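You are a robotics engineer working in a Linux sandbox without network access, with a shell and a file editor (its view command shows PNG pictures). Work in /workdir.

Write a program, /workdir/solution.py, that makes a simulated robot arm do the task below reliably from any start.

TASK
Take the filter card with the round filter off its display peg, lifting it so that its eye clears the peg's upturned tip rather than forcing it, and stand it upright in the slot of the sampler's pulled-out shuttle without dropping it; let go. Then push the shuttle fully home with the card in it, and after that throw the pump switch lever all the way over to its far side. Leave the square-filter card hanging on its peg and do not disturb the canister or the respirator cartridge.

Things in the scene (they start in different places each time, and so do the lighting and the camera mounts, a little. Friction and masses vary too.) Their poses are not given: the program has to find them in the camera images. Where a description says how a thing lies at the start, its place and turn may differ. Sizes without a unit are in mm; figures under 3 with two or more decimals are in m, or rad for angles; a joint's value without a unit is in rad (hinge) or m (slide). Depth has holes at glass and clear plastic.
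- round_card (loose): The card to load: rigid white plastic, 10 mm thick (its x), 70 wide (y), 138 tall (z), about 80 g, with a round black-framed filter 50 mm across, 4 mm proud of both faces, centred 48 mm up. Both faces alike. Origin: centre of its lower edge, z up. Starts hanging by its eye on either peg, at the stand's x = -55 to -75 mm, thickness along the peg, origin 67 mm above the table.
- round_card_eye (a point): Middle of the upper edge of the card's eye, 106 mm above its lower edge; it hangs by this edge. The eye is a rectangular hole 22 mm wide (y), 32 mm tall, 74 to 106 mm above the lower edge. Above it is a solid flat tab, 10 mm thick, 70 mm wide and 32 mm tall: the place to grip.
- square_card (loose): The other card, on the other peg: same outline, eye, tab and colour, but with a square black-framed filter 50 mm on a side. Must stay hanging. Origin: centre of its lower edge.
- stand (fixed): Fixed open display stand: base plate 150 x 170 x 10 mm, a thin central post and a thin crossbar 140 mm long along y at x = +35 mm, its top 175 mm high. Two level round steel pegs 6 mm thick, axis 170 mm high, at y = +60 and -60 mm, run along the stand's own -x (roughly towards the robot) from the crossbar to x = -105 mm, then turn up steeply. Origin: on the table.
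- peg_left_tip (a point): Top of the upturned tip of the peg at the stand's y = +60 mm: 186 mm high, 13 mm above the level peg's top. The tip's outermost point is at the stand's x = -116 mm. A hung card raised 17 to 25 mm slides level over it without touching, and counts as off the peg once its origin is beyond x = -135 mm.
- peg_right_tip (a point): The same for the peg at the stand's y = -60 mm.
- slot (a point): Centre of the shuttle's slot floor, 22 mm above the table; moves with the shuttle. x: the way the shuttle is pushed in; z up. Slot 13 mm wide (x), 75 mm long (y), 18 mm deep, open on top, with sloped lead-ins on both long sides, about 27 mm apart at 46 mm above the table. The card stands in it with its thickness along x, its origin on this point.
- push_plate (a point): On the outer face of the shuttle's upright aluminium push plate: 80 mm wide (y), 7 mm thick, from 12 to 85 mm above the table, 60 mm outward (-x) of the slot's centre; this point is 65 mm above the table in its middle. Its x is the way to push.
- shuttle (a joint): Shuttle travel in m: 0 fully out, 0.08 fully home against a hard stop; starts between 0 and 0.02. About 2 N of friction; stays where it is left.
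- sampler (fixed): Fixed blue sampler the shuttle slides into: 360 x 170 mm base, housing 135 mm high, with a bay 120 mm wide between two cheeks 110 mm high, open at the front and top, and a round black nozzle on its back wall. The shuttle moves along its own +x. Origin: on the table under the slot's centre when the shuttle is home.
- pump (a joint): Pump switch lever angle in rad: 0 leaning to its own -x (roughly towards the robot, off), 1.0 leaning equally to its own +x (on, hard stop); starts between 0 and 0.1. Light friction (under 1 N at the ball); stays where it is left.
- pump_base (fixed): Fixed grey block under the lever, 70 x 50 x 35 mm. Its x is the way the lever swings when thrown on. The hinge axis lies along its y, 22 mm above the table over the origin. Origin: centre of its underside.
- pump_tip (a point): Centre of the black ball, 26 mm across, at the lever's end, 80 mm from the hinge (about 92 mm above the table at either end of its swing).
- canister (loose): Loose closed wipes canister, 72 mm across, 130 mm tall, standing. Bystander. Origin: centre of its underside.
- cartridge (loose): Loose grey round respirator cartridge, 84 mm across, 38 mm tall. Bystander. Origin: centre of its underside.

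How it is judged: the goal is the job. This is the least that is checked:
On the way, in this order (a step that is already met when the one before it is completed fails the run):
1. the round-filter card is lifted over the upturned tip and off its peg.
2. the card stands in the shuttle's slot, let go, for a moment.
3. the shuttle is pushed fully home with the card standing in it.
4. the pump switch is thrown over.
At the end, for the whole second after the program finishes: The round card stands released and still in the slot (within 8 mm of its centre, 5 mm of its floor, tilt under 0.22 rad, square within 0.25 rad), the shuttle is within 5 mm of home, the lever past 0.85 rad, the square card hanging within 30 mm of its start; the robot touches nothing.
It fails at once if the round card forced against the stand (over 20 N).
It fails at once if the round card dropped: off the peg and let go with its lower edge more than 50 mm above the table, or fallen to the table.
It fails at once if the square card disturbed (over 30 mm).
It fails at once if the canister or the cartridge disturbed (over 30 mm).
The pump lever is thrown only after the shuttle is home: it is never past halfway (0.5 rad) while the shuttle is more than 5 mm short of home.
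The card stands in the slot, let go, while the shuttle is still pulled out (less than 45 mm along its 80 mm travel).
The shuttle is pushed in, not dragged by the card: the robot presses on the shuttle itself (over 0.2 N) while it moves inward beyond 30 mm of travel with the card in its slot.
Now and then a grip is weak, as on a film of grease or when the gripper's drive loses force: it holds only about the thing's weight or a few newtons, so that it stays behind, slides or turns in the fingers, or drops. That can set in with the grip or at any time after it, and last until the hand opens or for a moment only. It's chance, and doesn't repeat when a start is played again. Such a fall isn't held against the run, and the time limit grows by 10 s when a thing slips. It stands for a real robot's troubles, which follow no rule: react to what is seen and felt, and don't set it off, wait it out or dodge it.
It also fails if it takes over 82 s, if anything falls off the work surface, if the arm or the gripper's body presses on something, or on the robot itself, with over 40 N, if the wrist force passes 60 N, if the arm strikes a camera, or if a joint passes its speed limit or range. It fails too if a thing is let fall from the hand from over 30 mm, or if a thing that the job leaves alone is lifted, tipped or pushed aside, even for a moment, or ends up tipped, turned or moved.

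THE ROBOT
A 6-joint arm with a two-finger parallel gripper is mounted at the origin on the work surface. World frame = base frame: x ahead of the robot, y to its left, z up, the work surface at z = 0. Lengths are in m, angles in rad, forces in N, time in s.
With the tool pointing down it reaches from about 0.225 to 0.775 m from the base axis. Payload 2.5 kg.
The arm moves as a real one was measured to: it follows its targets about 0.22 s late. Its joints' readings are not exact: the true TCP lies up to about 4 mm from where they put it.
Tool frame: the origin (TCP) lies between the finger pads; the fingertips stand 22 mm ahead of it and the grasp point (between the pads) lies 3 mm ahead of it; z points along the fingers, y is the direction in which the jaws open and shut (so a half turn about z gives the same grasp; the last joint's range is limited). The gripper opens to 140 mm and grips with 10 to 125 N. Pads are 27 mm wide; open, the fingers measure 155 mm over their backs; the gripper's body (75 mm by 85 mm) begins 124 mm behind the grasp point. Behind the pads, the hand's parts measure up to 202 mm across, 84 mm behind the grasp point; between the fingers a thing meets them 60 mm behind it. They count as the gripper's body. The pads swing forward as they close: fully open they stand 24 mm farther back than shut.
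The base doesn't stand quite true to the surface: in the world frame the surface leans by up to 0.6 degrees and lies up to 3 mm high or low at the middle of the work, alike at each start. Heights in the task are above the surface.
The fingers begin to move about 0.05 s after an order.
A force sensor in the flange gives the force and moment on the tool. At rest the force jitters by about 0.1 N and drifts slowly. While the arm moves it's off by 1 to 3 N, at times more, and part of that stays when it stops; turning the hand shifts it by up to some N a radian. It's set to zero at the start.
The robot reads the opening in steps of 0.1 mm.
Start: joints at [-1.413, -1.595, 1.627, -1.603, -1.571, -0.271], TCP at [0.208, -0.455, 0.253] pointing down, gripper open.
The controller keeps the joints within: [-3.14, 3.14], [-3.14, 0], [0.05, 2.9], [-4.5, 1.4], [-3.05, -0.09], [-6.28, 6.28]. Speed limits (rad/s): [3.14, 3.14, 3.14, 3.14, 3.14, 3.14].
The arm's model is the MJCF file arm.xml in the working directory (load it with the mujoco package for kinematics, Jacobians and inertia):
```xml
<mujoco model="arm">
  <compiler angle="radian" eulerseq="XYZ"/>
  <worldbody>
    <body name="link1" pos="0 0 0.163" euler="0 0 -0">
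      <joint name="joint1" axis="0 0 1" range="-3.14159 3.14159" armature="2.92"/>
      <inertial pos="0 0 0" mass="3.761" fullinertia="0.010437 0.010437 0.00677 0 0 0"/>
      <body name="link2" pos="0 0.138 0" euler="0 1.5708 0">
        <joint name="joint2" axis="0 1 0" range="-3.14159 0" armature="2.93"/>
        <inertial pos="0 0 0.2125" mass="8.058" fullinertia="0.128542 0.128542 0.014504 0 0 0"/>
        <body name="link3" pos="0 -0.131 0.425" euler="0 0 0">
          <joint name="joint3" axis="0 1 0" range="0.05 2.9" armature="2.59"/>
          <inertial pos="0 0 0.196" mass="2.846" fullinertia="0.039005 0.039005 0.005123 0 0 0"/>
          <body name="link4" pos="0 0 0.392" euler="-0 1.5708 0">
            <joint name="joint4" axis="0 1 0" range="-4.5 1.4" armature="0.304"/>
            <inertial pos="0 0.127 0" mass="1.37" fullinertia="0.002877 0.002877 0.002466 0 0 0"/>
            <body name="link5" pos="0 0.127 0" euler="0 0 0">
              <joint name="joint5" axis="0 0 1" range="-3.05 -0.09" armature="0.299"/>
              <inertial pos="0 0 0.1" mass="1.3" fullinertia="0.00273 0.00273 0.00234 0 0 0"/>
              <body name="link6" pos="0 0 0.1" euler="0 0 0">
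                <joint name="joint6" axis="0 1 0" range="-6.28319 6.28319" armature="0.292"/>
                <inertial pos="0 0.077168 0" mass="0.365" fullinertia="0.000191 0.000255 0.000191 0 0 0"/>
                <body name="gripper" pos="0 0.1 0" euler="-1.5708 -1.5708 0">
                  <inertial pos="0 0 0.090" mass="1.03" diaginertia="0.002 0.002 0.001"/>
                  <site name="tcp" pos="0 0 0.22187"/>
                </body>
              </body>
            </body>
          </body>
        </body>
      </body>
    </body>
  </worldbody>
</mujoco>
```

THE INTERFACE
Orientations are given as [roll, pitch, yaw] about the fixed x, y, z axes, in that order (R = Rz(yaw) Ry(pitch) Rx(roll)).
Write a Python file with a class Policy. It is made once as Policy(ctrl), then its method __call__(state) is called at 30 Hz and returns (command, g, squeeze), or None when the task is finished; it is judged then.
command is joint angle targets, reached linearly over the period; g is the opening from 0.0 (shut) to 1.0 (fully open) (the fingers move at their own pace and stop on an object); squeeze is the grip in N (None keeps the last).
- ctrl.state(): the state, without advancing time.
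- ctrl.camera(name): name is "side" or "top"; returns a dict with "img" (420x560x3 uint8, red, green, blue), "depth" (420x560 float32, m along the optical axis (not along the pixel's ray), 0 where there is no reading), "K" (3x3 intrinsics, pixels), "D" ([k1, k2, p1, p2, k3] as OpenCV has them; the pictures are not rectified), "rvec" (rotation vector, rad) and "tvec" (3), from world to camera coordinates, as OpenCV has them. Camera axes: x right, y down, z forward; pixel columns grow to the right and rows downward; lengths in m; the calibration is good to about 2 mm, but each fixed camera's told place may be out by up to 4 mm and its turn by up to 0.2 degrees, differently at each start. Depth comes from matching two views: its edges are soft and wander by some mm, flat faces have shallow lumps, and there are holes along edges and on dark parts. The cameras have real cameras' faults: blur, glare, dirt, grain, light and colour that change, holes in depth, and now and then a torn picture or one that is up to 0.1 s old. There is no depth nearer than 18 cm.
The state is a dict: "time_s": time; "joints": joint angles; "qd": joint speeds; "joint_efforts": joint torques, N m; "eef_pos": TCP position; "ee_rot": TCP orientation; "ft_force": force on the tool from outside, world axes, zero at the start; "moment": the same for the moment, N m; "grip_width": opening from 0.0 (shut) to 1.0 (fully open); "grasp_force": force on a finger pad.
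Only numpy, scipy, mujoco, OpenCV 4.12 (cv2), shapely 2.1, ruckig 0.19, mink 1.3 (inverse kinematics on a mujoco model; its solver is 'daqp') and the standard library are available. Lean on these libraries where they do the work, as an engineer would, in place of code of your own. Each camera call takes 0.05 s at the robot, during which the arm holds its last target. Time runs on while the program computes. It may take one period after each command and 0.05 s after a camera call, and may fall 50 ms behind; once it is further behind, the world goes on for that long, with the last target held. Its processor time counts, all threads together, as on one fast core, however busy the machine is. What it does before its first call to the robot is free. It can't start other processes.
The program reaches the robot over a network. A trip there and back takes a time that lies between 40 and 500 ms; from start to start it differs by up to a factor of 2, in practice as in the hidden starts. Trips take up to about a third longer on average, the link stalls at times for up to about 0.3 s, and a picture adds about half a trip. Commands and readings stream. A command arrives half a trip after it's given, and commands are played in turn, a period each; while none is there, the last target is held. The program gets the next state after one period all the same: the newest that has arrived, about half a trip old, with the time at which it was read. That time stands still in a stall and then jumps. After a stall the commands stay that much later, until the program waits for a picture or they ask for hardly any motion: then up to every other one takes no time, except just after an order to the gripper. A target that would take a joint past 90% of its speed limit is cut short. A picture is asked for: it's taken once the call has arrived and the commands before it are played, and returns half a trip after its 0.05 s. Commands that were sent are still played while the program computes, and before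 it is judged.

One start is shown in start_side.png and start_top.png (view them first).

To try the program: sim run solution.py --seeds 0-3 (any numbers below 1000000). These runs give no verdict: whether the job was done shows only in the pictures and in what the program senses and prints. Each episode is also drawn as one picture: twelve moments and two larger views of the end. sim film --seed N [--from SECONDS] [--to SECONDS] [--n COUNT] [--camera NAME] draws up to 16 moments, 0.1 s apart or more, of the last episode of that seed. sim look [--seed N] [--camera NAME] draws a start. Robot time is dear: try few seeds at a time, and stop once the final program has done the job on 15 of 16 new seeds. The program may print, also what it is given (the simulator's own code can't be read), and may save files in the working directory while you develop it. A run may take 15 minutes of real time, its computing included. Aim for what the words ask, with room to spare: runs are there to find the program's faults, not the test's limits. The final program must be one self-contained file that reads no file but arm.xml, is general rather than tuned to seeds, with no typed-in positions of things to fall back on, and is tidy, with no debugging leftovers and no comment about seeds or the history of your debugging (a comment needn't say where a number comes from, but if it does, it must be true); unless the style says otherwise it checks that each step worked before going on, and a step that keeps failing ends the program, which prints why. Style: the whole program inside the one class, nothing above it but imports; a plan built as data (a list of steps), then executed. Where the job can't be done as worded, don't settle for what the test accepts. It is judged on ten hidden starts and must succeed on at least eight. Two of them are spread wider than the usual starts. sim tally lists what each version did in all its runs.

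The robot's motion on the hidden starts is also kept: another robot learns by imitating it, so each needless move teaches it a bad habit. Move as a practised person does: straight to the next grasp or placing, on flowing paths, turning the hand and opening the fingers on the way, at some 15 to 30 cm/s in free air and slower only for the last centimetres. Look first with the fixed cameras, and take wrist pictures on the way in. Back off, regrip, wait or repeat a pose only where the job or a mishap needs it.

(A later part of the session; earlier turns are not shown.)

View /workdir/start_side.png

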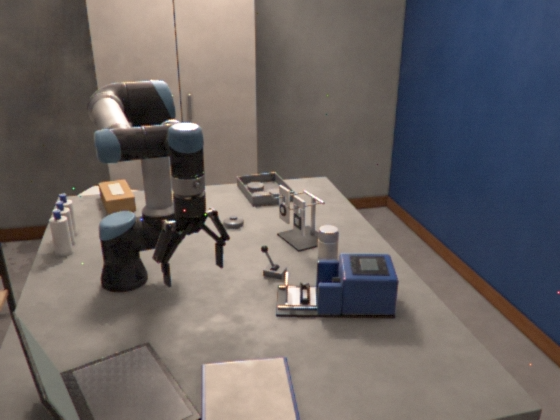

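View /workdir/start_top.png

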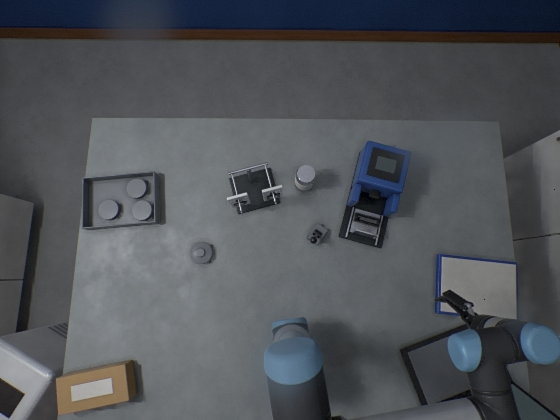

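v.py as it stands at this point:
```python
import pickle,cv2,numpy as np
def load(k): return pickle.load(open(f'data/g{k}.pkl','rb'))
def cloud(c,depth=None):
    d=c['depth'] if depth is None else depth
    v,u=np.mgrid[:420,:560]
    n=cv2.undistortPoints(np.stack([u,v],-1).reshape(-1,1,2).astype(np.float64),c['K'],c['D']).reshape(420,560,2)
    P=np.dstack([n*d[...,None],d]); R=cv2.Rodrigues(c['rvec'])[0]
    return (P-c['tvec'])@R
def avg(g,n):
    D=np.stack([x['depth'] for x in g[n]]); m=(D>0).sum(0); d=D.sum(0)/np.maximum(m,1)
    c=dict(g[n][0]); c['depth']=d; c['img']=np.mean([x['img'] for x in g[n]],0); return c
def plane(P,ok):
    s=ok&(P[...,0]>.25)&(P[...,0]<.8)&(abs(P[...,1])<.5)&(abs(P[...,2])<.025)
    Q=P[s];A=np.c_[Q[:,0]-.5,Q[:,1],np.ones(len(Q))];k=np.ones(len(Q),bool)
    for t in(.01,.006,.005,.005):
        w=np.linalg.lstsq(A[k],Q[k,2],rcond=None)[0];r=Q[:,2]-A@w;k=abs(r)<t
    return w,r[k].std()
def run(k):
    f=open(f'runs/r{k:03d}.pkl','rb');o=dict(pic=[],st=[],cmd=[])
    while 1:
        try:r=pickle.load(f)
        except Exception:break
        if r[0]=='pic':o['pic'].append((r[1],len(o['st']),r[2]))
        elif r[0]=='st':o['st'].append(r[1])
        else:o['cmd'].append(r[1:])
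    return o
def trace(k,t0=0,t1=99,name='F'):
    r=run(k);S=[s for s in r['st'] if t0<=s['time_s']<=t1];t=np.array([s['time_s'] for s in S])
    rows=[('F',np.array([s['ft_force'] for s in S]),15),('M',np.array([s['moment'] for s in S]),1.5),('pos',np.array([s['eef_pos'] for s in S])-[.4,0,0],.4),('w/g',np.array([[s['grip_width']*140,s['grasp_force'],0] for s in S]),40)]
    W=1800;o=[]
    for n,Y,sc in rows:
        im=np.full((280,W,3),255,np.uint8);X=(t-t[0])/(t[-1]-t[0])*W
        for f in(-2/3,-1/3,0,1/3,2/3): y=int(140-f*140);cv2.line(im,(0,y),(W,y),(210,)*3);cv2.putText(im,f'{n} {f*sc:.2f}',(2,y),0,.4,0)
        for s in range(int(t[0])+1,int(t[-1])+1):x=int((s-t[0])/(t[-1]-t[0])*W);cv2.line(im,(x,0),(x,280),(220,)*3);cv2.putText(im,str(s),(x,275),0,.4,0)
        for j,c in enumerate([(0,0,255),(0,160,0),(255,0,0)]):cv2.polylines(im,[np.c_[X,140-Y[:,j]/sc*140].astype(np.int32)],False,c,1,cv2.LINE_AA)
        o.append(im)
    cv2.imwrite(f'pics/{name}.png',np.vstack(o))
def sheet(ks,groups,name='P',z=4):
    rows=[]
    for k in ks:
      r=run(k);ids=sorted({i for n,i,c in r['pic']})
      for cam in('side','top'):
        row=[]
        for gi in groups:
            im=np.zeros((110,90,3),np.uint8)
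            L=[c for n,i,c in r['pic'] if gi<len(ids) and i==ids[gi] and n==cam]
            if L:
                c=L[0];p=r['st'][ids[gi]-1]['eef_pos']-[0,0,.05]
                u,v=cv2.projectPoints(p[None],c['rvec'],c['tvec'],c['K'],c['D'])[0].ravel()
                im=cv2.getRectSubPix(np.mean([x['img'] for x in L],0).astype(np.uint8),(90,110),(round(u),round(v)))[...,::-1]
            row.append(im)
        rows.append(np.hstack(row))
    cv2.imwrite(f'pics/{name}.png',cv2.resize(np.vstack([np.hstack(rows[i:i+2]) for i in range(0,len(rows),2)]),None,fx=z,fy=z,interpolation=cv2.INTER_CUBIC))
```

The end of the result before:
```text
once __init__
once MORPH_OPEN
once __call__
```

```bash
cd /workdir && md5sum solution.py; sim run solution.py --seeds 300-307
```

```text
cbb74b38eec85d0e20aa7779d20e200a  solution.py
seed 300: ran (28.82 s, 1.76 s of it while the program computed)
  peaks (forces smoothed over 0.04 s; joint_speed as a share of its limit): {'wrist_N': 23.25, 'joint_speed': 0.39}
  printed:
    27.4 s: card loaded, shuttle home, pump on.
seed 301: ran (26.31 s, 2.02 s of it while the program computed)
  peaks (forces smoothed over 0.04 s; joint_speed as a share of its limit): {'wrist_N': 22.29, 'joint_speed': 0.39}
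  printed:
    24.9 s: card loaded, shuttle home, pump on.
seed 302: ran (30.72 s, 1.76 s of it while the program computed)
  peaks (forces smoothed over 0.04 s; joint_speed as a share of its limit): {'wrist_N': 29.0, 'joint_speed': 0.44}
  printed:
    29.3 s: card loaded, shuttle home, pump on.
seed 303: ran (28.83 s, 2.02 s of it while the program computed)
  peaks (forces smoothed over 0.04 s; joint_speed as a share of its limit): {'wrist_N': 24.67, 'joint_speed': 0.38}
  printed:
    27.5 s: card loaded, shuttle home, pump on.
seed 304: ran (30.17 s, 2.36 s of it while the program computed)
  peaks (forces smoothed over 0.04 s; joint_speed as a share of its limit): {'wrist_N': 25.47, 'joint_speed': 0.38}
  printed:
    28.8 s: card loaded, shuttle home, pump on.
seed 305: ran (28.24 s, 2.06 s of it while the program computed)
  peaks (forces smoothed over 0.04 s; joint_speed as a share of its limit): {'wrist_N': 22.98, 'joint_speed': 0.4}
  printed:
    26.9 s: card loaded, shuttle home, pump on.
seed 306: ran (30.38 s, 2.17 s of it while the program computed)
  peaks (forces smoothed over 0.04 s; joint_speed as a share of its limit): {'wrist_N': 27.52, 'joint_speed': 0.38}
  printed:
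    29.0 s: card loaded, shuttle home, pump on.
seed 307: ran (29.15 s, 1.78 s of it while the program computed)
  peaks (forces smoothed over 0.04 s; joint_speed as a share of its limit): {'wrist_N': 24.4, 'joint_speed': 0.36}
  printed:
    27.8 s: card loaded, shuttle home, pump on.
seed 300 drawn, picture: /workdir/pics/film_136_300.png
seed 301 drawn, picture: /workdir/pics/film_136_301.png
seed 302 drawn, picture: /workdir/pics/film_136_302.png
seed 303 drawn, picture: /workdir/pics/film_136_303.png
seed 304 drawn, picture: /workdir/pics/film_136_304.png
seed 305 drawn, picture: /workdir/pics/film_136_305.png
seed 306 drawn, picture: /workdir/pics/film_136_306.png
seed 307 drawn, picture: /workdir/pics/film_136_307.png
8 run
```

```bash
cd /workdir && sim run solution.py --seeds 308-315; cat > ends.py <<'E'
import cv2,glob,sys,numpy as np
def sheet(seeds,name):
    t=[]
    for s in seeds:
        im=cv2.imread(sorted(glob.glob(f'pics/film_*_{s}.png'))[-1])
        a=np.hstack([im[790:1000,160:470],im[810:1020,800:1060]]);a=cv2.resize(a,None,fx=1.7,fy=1.7,interpolation=cv2.INTER_CUBIC)
        cv2.putText(a,str(s),(5,20),0,.7,(0,255,255),2);t.append(a)
    cv2.imwrite(f'pics/{name}.png',np.vstack([np.hstack(t[i:i+2]) for i in range(0,8,2)]))
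sheet(range(300,308),'E1');sheet(range(308,316),'E2')
E
python ends.py
```

```text
seed 308: ran (42.72 s, 1.84 s of it while the program computed)
  peaks (forces smoothed over 0.04 s; joint_speed as a share of its limit): {'wrist_N': 23.68, 'joint_speed': 0.45}
  printed:
    10.2 s: 'draw off' failed: the card caught on the peg
    41.3 s: card loaded, shuttle home, pump on.
seed 309: ran (30.42 s, 2.19 s of it while the program computed)
  peaks (forces smoothed over 0.04 s; joint_speed as a share of its limit): {'wrist_N': 20.3, 'joint_speed': 0.39}
  printed:
    29.1 s: card loaded, shuttle home, pump on.
seed 310: ran (28.3 s, 1.82 s of it while the program computed)
  peaks (forces smoothed over 0.04 s; joint_speed as a share of its limit): {'wrist_N': 20.35, 'joint_speed': 0.34}
  printed:
    26.9 s: card loaded, shuttle home, pump on.
seed 311: ran (30.43 s, 1.83 s of it while the program computed)
  peaks (forces smoothed over 0.04 s; joint_speed as a share of its limit): {'wrist_N': 23.89, 'joint_speed': 0.44}
  printed:
    29.0 s: card loaded, shuttle home, pump on.
seed 312: ran (29.92 s, 1.77 s of it while the program computed)
  peaks (forces smoothed over 0.04 s; joint_speed as a share of its limit): {'wrist_N': 40.21, 'joint_speed': 0.39}
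  printed:
    28.5 s: card loaded, shuttle home, pump on.
seed 313: ran (27.42 s, 1.68 s of it while the program computed)
  peaks (forces smoothed over 0.04 s; joint_speed as a share of its limit): {'wrist_N': 31.72, 'joint_speed': 0.43}
  printed:
    26.0 s: card loaded, shuttle home, pump on.
seed 314: ran (30.97 s, 2.37 s of it while the program computed)
  peaks (forces smoothed over 0.04 s; joint_speed as a share of its limit): {'wrist_N': 19.86, 'joint_speed': 0.39}
  printed:
    29.6 s: card loaded, shuttle home, pump on.
seed 315: ran (29.37 s, 1.84 s of it while the program computed)
  peaks (forces smoothed over 0.04 s; joint_speed as a share of its limit): {'wrist_N': 23.18, 'joint_speed': 0.35}
  printed:
    28.0 s: card loaded, shuttle home, pump on.
seed 308 drawn, picture: /workdir/pics/film_144_308.png
seed 309 drawn, picture: /workdir/pics/film_144_309.png
seed 310 drawn, picture: /workdir/pics/film_144_310.png
seed 311 drawn, picture: /workdir/pics/film_144_311.png
seed 312 drawn, picture: /workdir/pics/film_144_312.png
seed 313 drawn, picture: /workdir/pics/film_144_313.png
seed 314 drawn, picture: /workdir/pics/film_144_314.png
seed 315 drawn, picture: /workdir/pics/film_144_315.png
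8 run
```

View /workdir/pics/E1.png

View /workdir/pics/E2.png

```bash
cd /workdir && sim film --seed 308 --from 6 --to 21 --n 16 --camera side; sim tally
```

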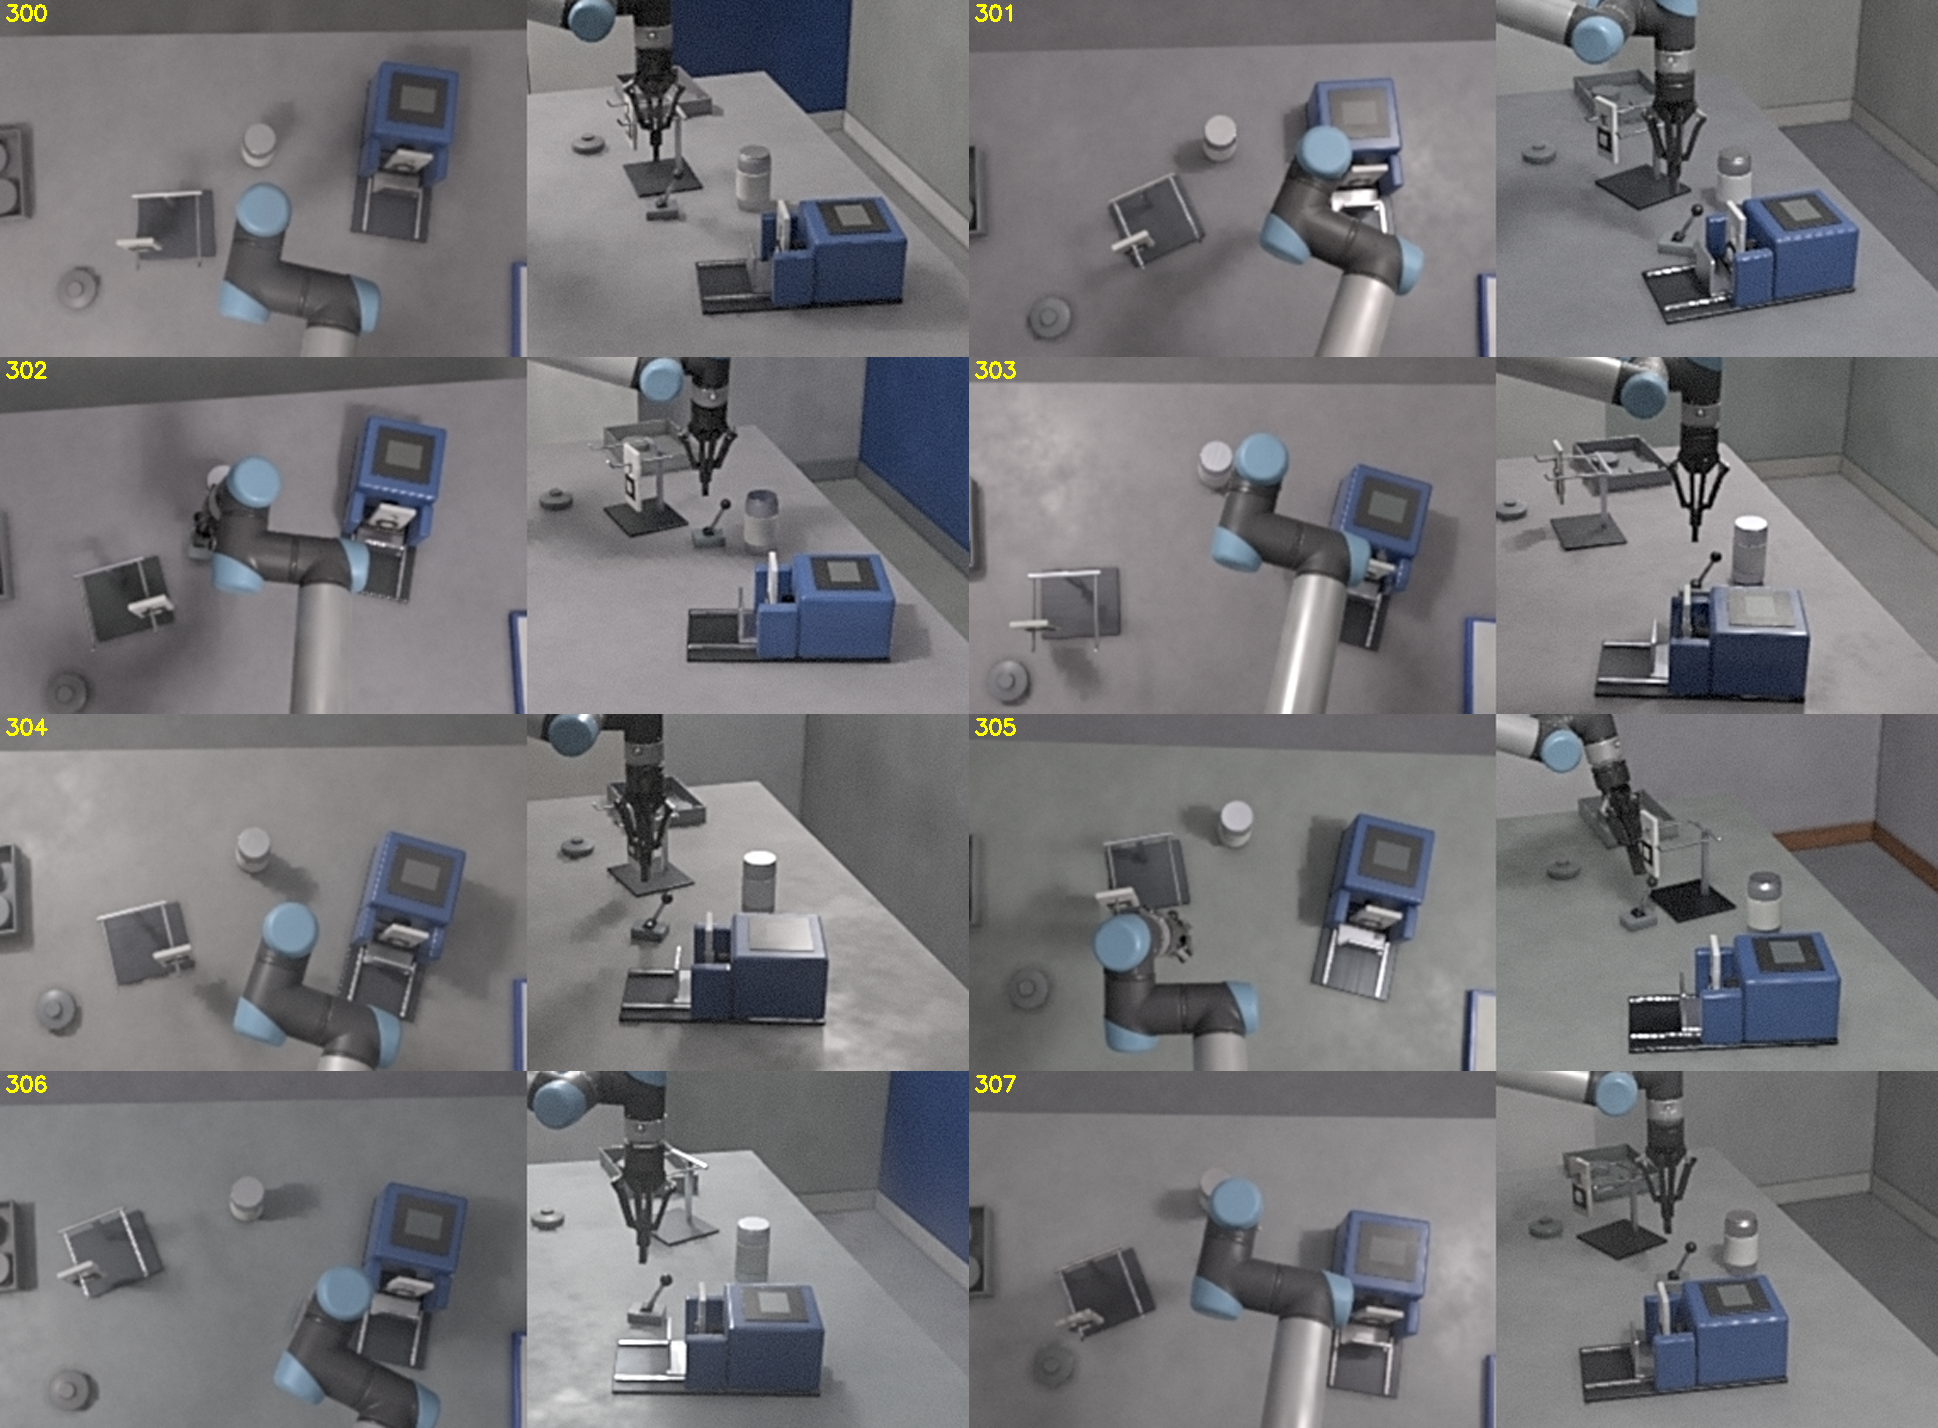

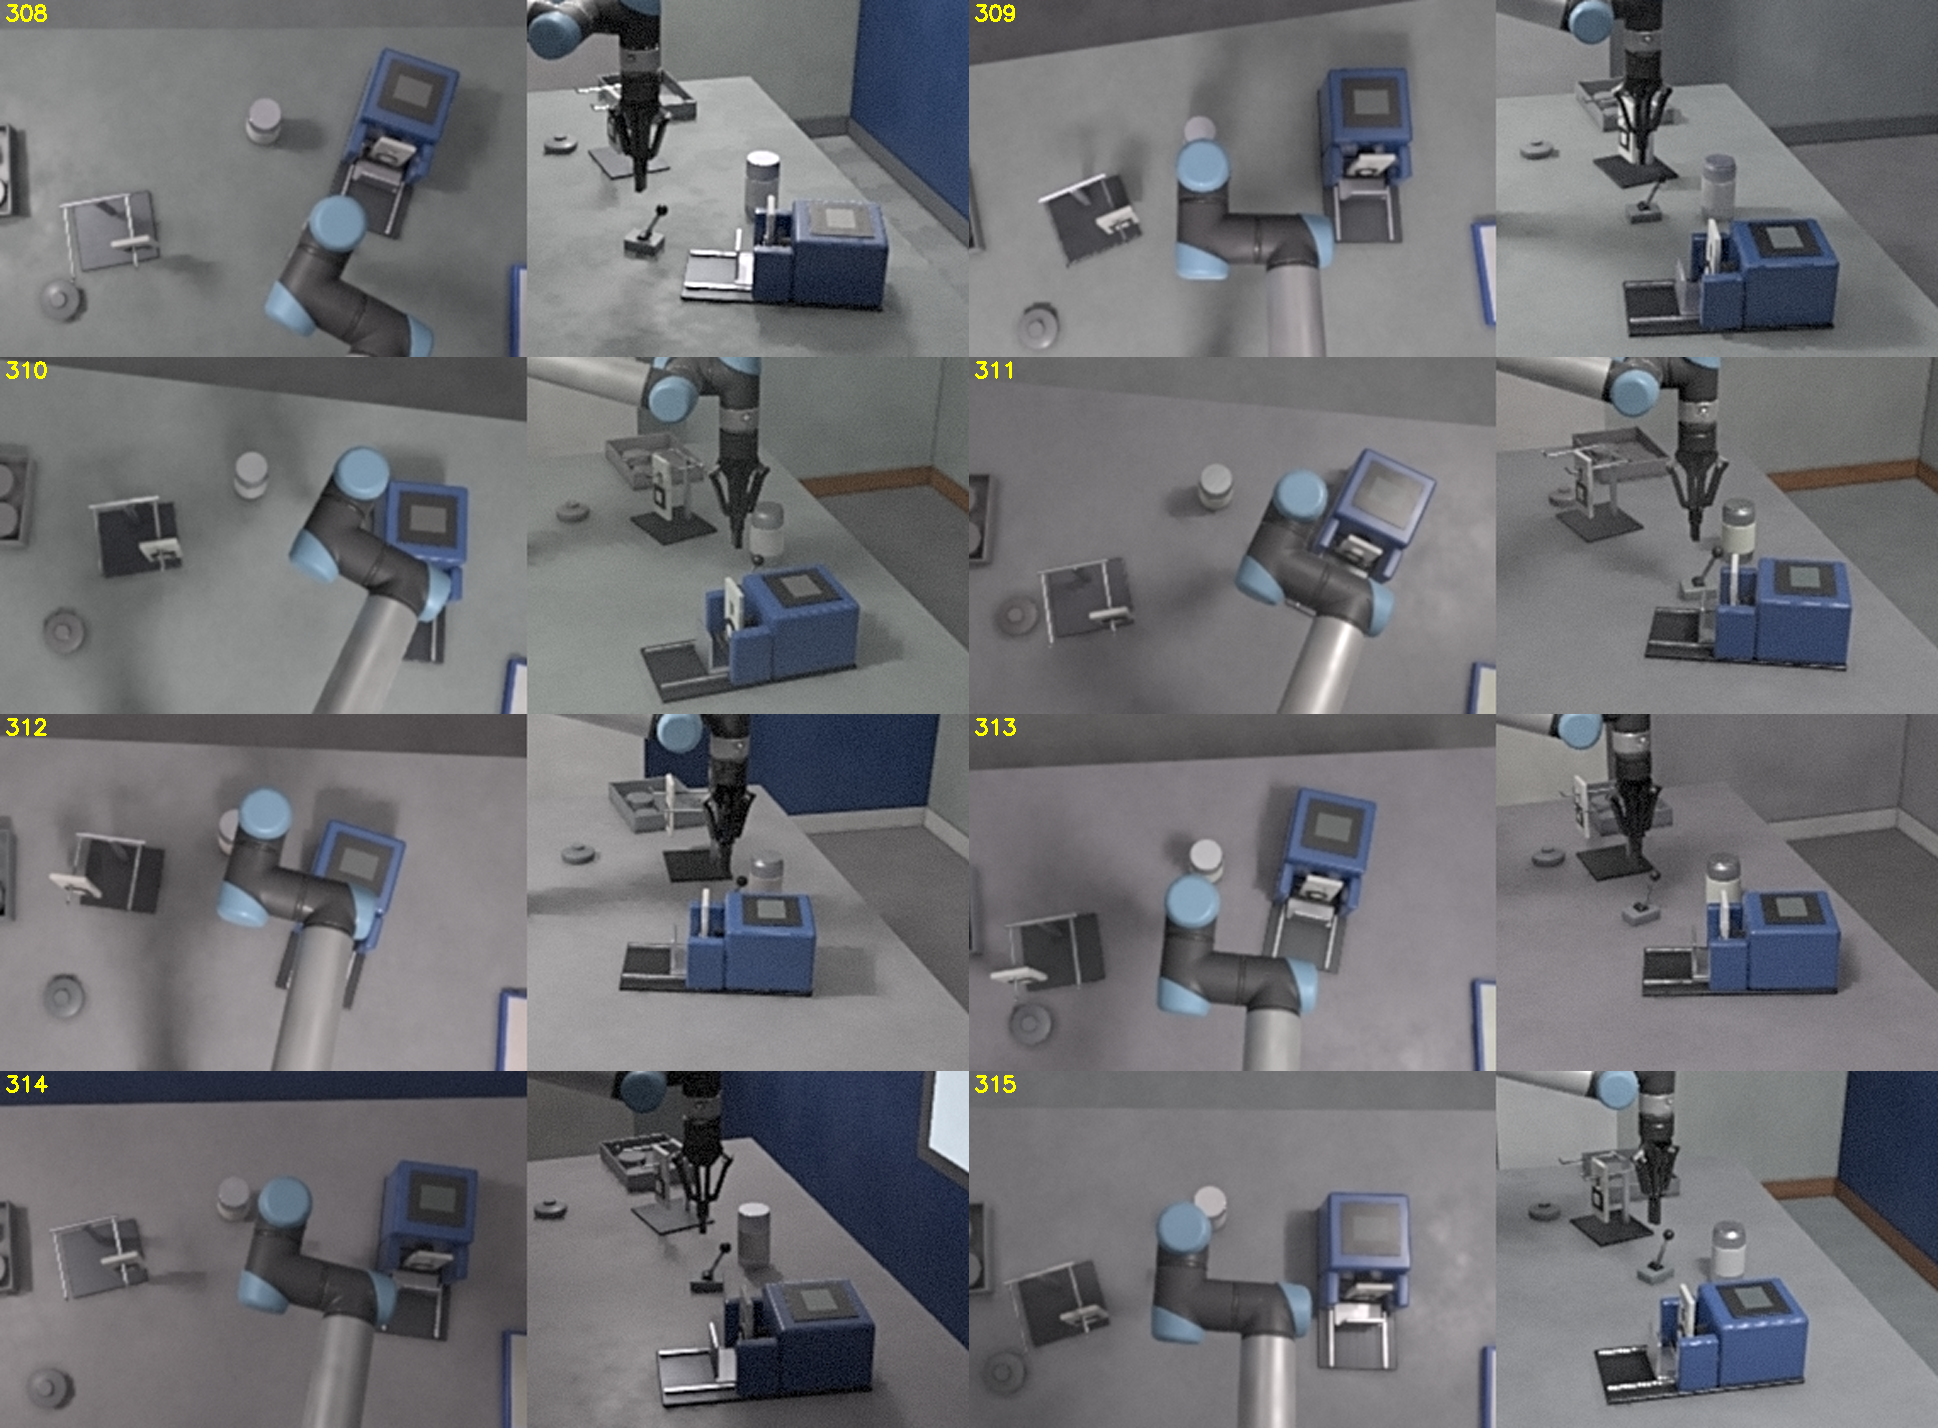

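```text
picture: /workdir/pics/part_3_308.png
versions 1-11: 68 runs
version 12, dev.py: 1 runs, on seeds 15; peak wrist force 25 N, highest fall 6 mm, largest shift of a thing to be left alone 0 mm
version 13, dev.py: 1 runs, on seeds 16; peak wrist force 27 N, highest fall 22 mm, largest shift of a thing to be left alone 0 mm
version 14, dev.py: 1 runs, on seeds 17; peak wrist force 24 N, highest fall 13 mm, largest shift of a thing to be left alone 0 mm
version 15, dev.py: 1 runs, on seeds 18; peak wrist force 26 N, highest fall 0 mm, largest shift of a thing to be left alone 0 mm
version 16, dev.py: 1 runs, on seeds 19; peak wrist force 33 N, highest fall 0 mm, largest shift of a thing to be left alone 0 mm
version 17, solution.py: 8 runs, on seeds 100-107; peak wrist force 61 N, highest fall 0 mm, largest shift of a thing to be left alone 102 mm
version 18, dev.py: 2 runs, on seeds 102-103; peak wrist force 64 N, highest fall 0 mm, largest shift of a thing to be left alone 103 mm
version 19, grab.py: 40 runs, on seeds 200-239; peak wrist force 0 N, highest fall 0 mm, largest shift of a thing to be left alone 0 mm
version 20, dev.py: 2 runs, on seeds 102-103; peak wrist force 28 N, highest fall 0 mm, largest shift of a thing to be left alone 0 mm
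version 21, dev.py: 1 runs, on seeds 13; peak wrist force 60 N, highest fall 121 mm, largest shift of a thing to be left alone 0 mm
version 22, dev.py: 2 runs, on seeds 14-15; peak wrist force 26 N, highest fall 119 mm, largest shift of a thing to be left alone 0 mm
version 23, solution.py as it stands: 16 runs, on seeds 300-315; peak wrist force 40 N, highest fall 0 mm, largest shift of a thing to be left alone 0 mm
```

View /workdir/pics/part_3_308.png

```bash
cd /workdir && python - <<'E'
from v import *
for k in list(range(3,32)):
    r=run(k)
    try:
        L=[(s,c) for s,c in zip(r['st'],r['cmd']) if len(c)>6 and c[6]=='draw off']
        if not L: continue
        m=np.array([np.linalg.norm(s['moment']-L[0][0]['moment']) for s,c in L[:42]])
        print(k,'%.2f'%m.max(),m.argmax(),end=' | ')
    except Exception as e: print(k,e)
E
```

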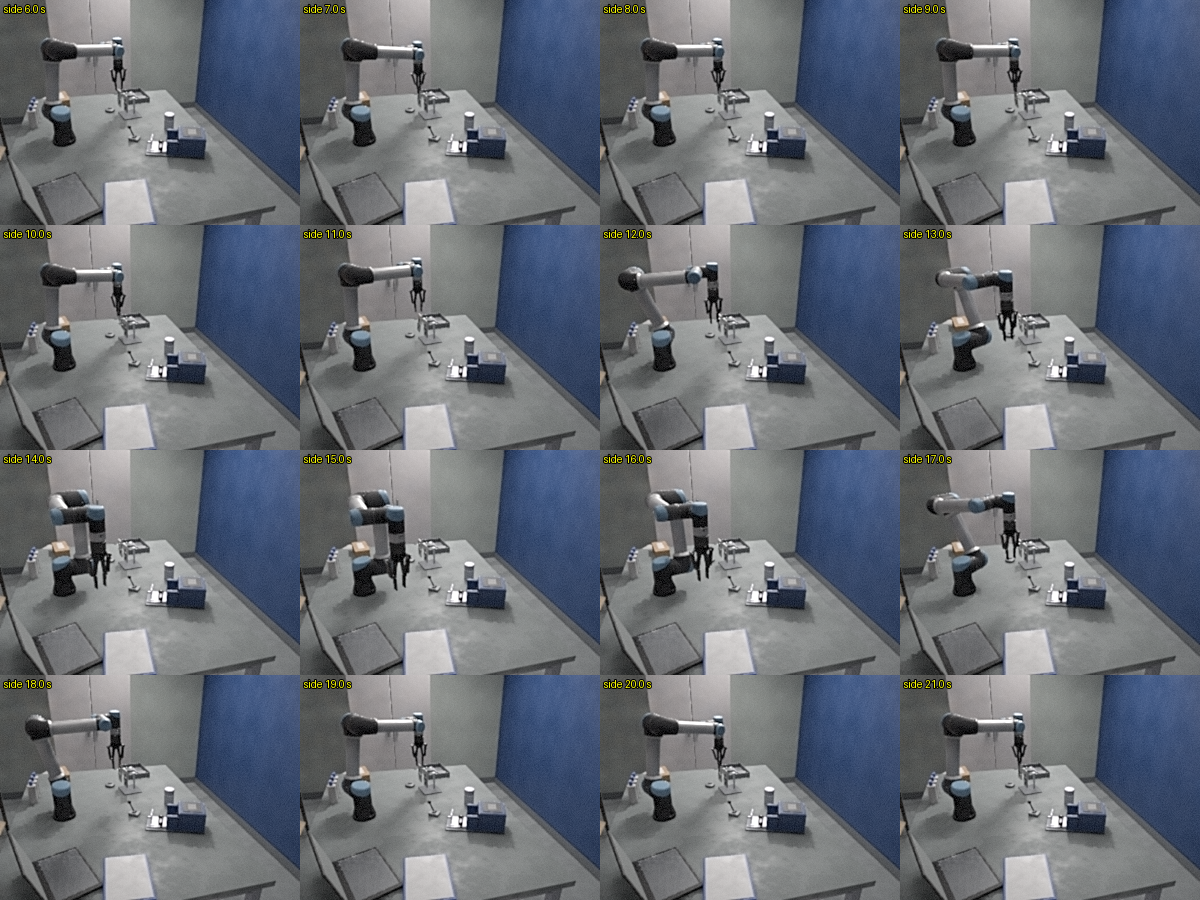

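```text
3 0.05 12 | 4 0.07 14 | 5 0.09 13 | 6 0.05 12 | 7 0.08 14 | 8 0.08 14 | 9 0.08 14 | 10 0.15 38 | 11 0.05 11 | 12 0.05 12 | 13 0.07 24 | 14 0.05 15 | 15 0.08 36 | 16 0.06 14 | 17 0.05 14 | 18 0.09 12 | 19 0.06 14 | 20 0.10 34 | 21 2.64 38 | 22 0.08 27 | 23 0.07 12 | 24 0.05 15 | 25 0.06 11 | 26 0.07 12 | 27 0.07 12 | 28 0.08 37 | 29 0.06 12 | 30 0.07 12 | 31 0.09 33 |
```

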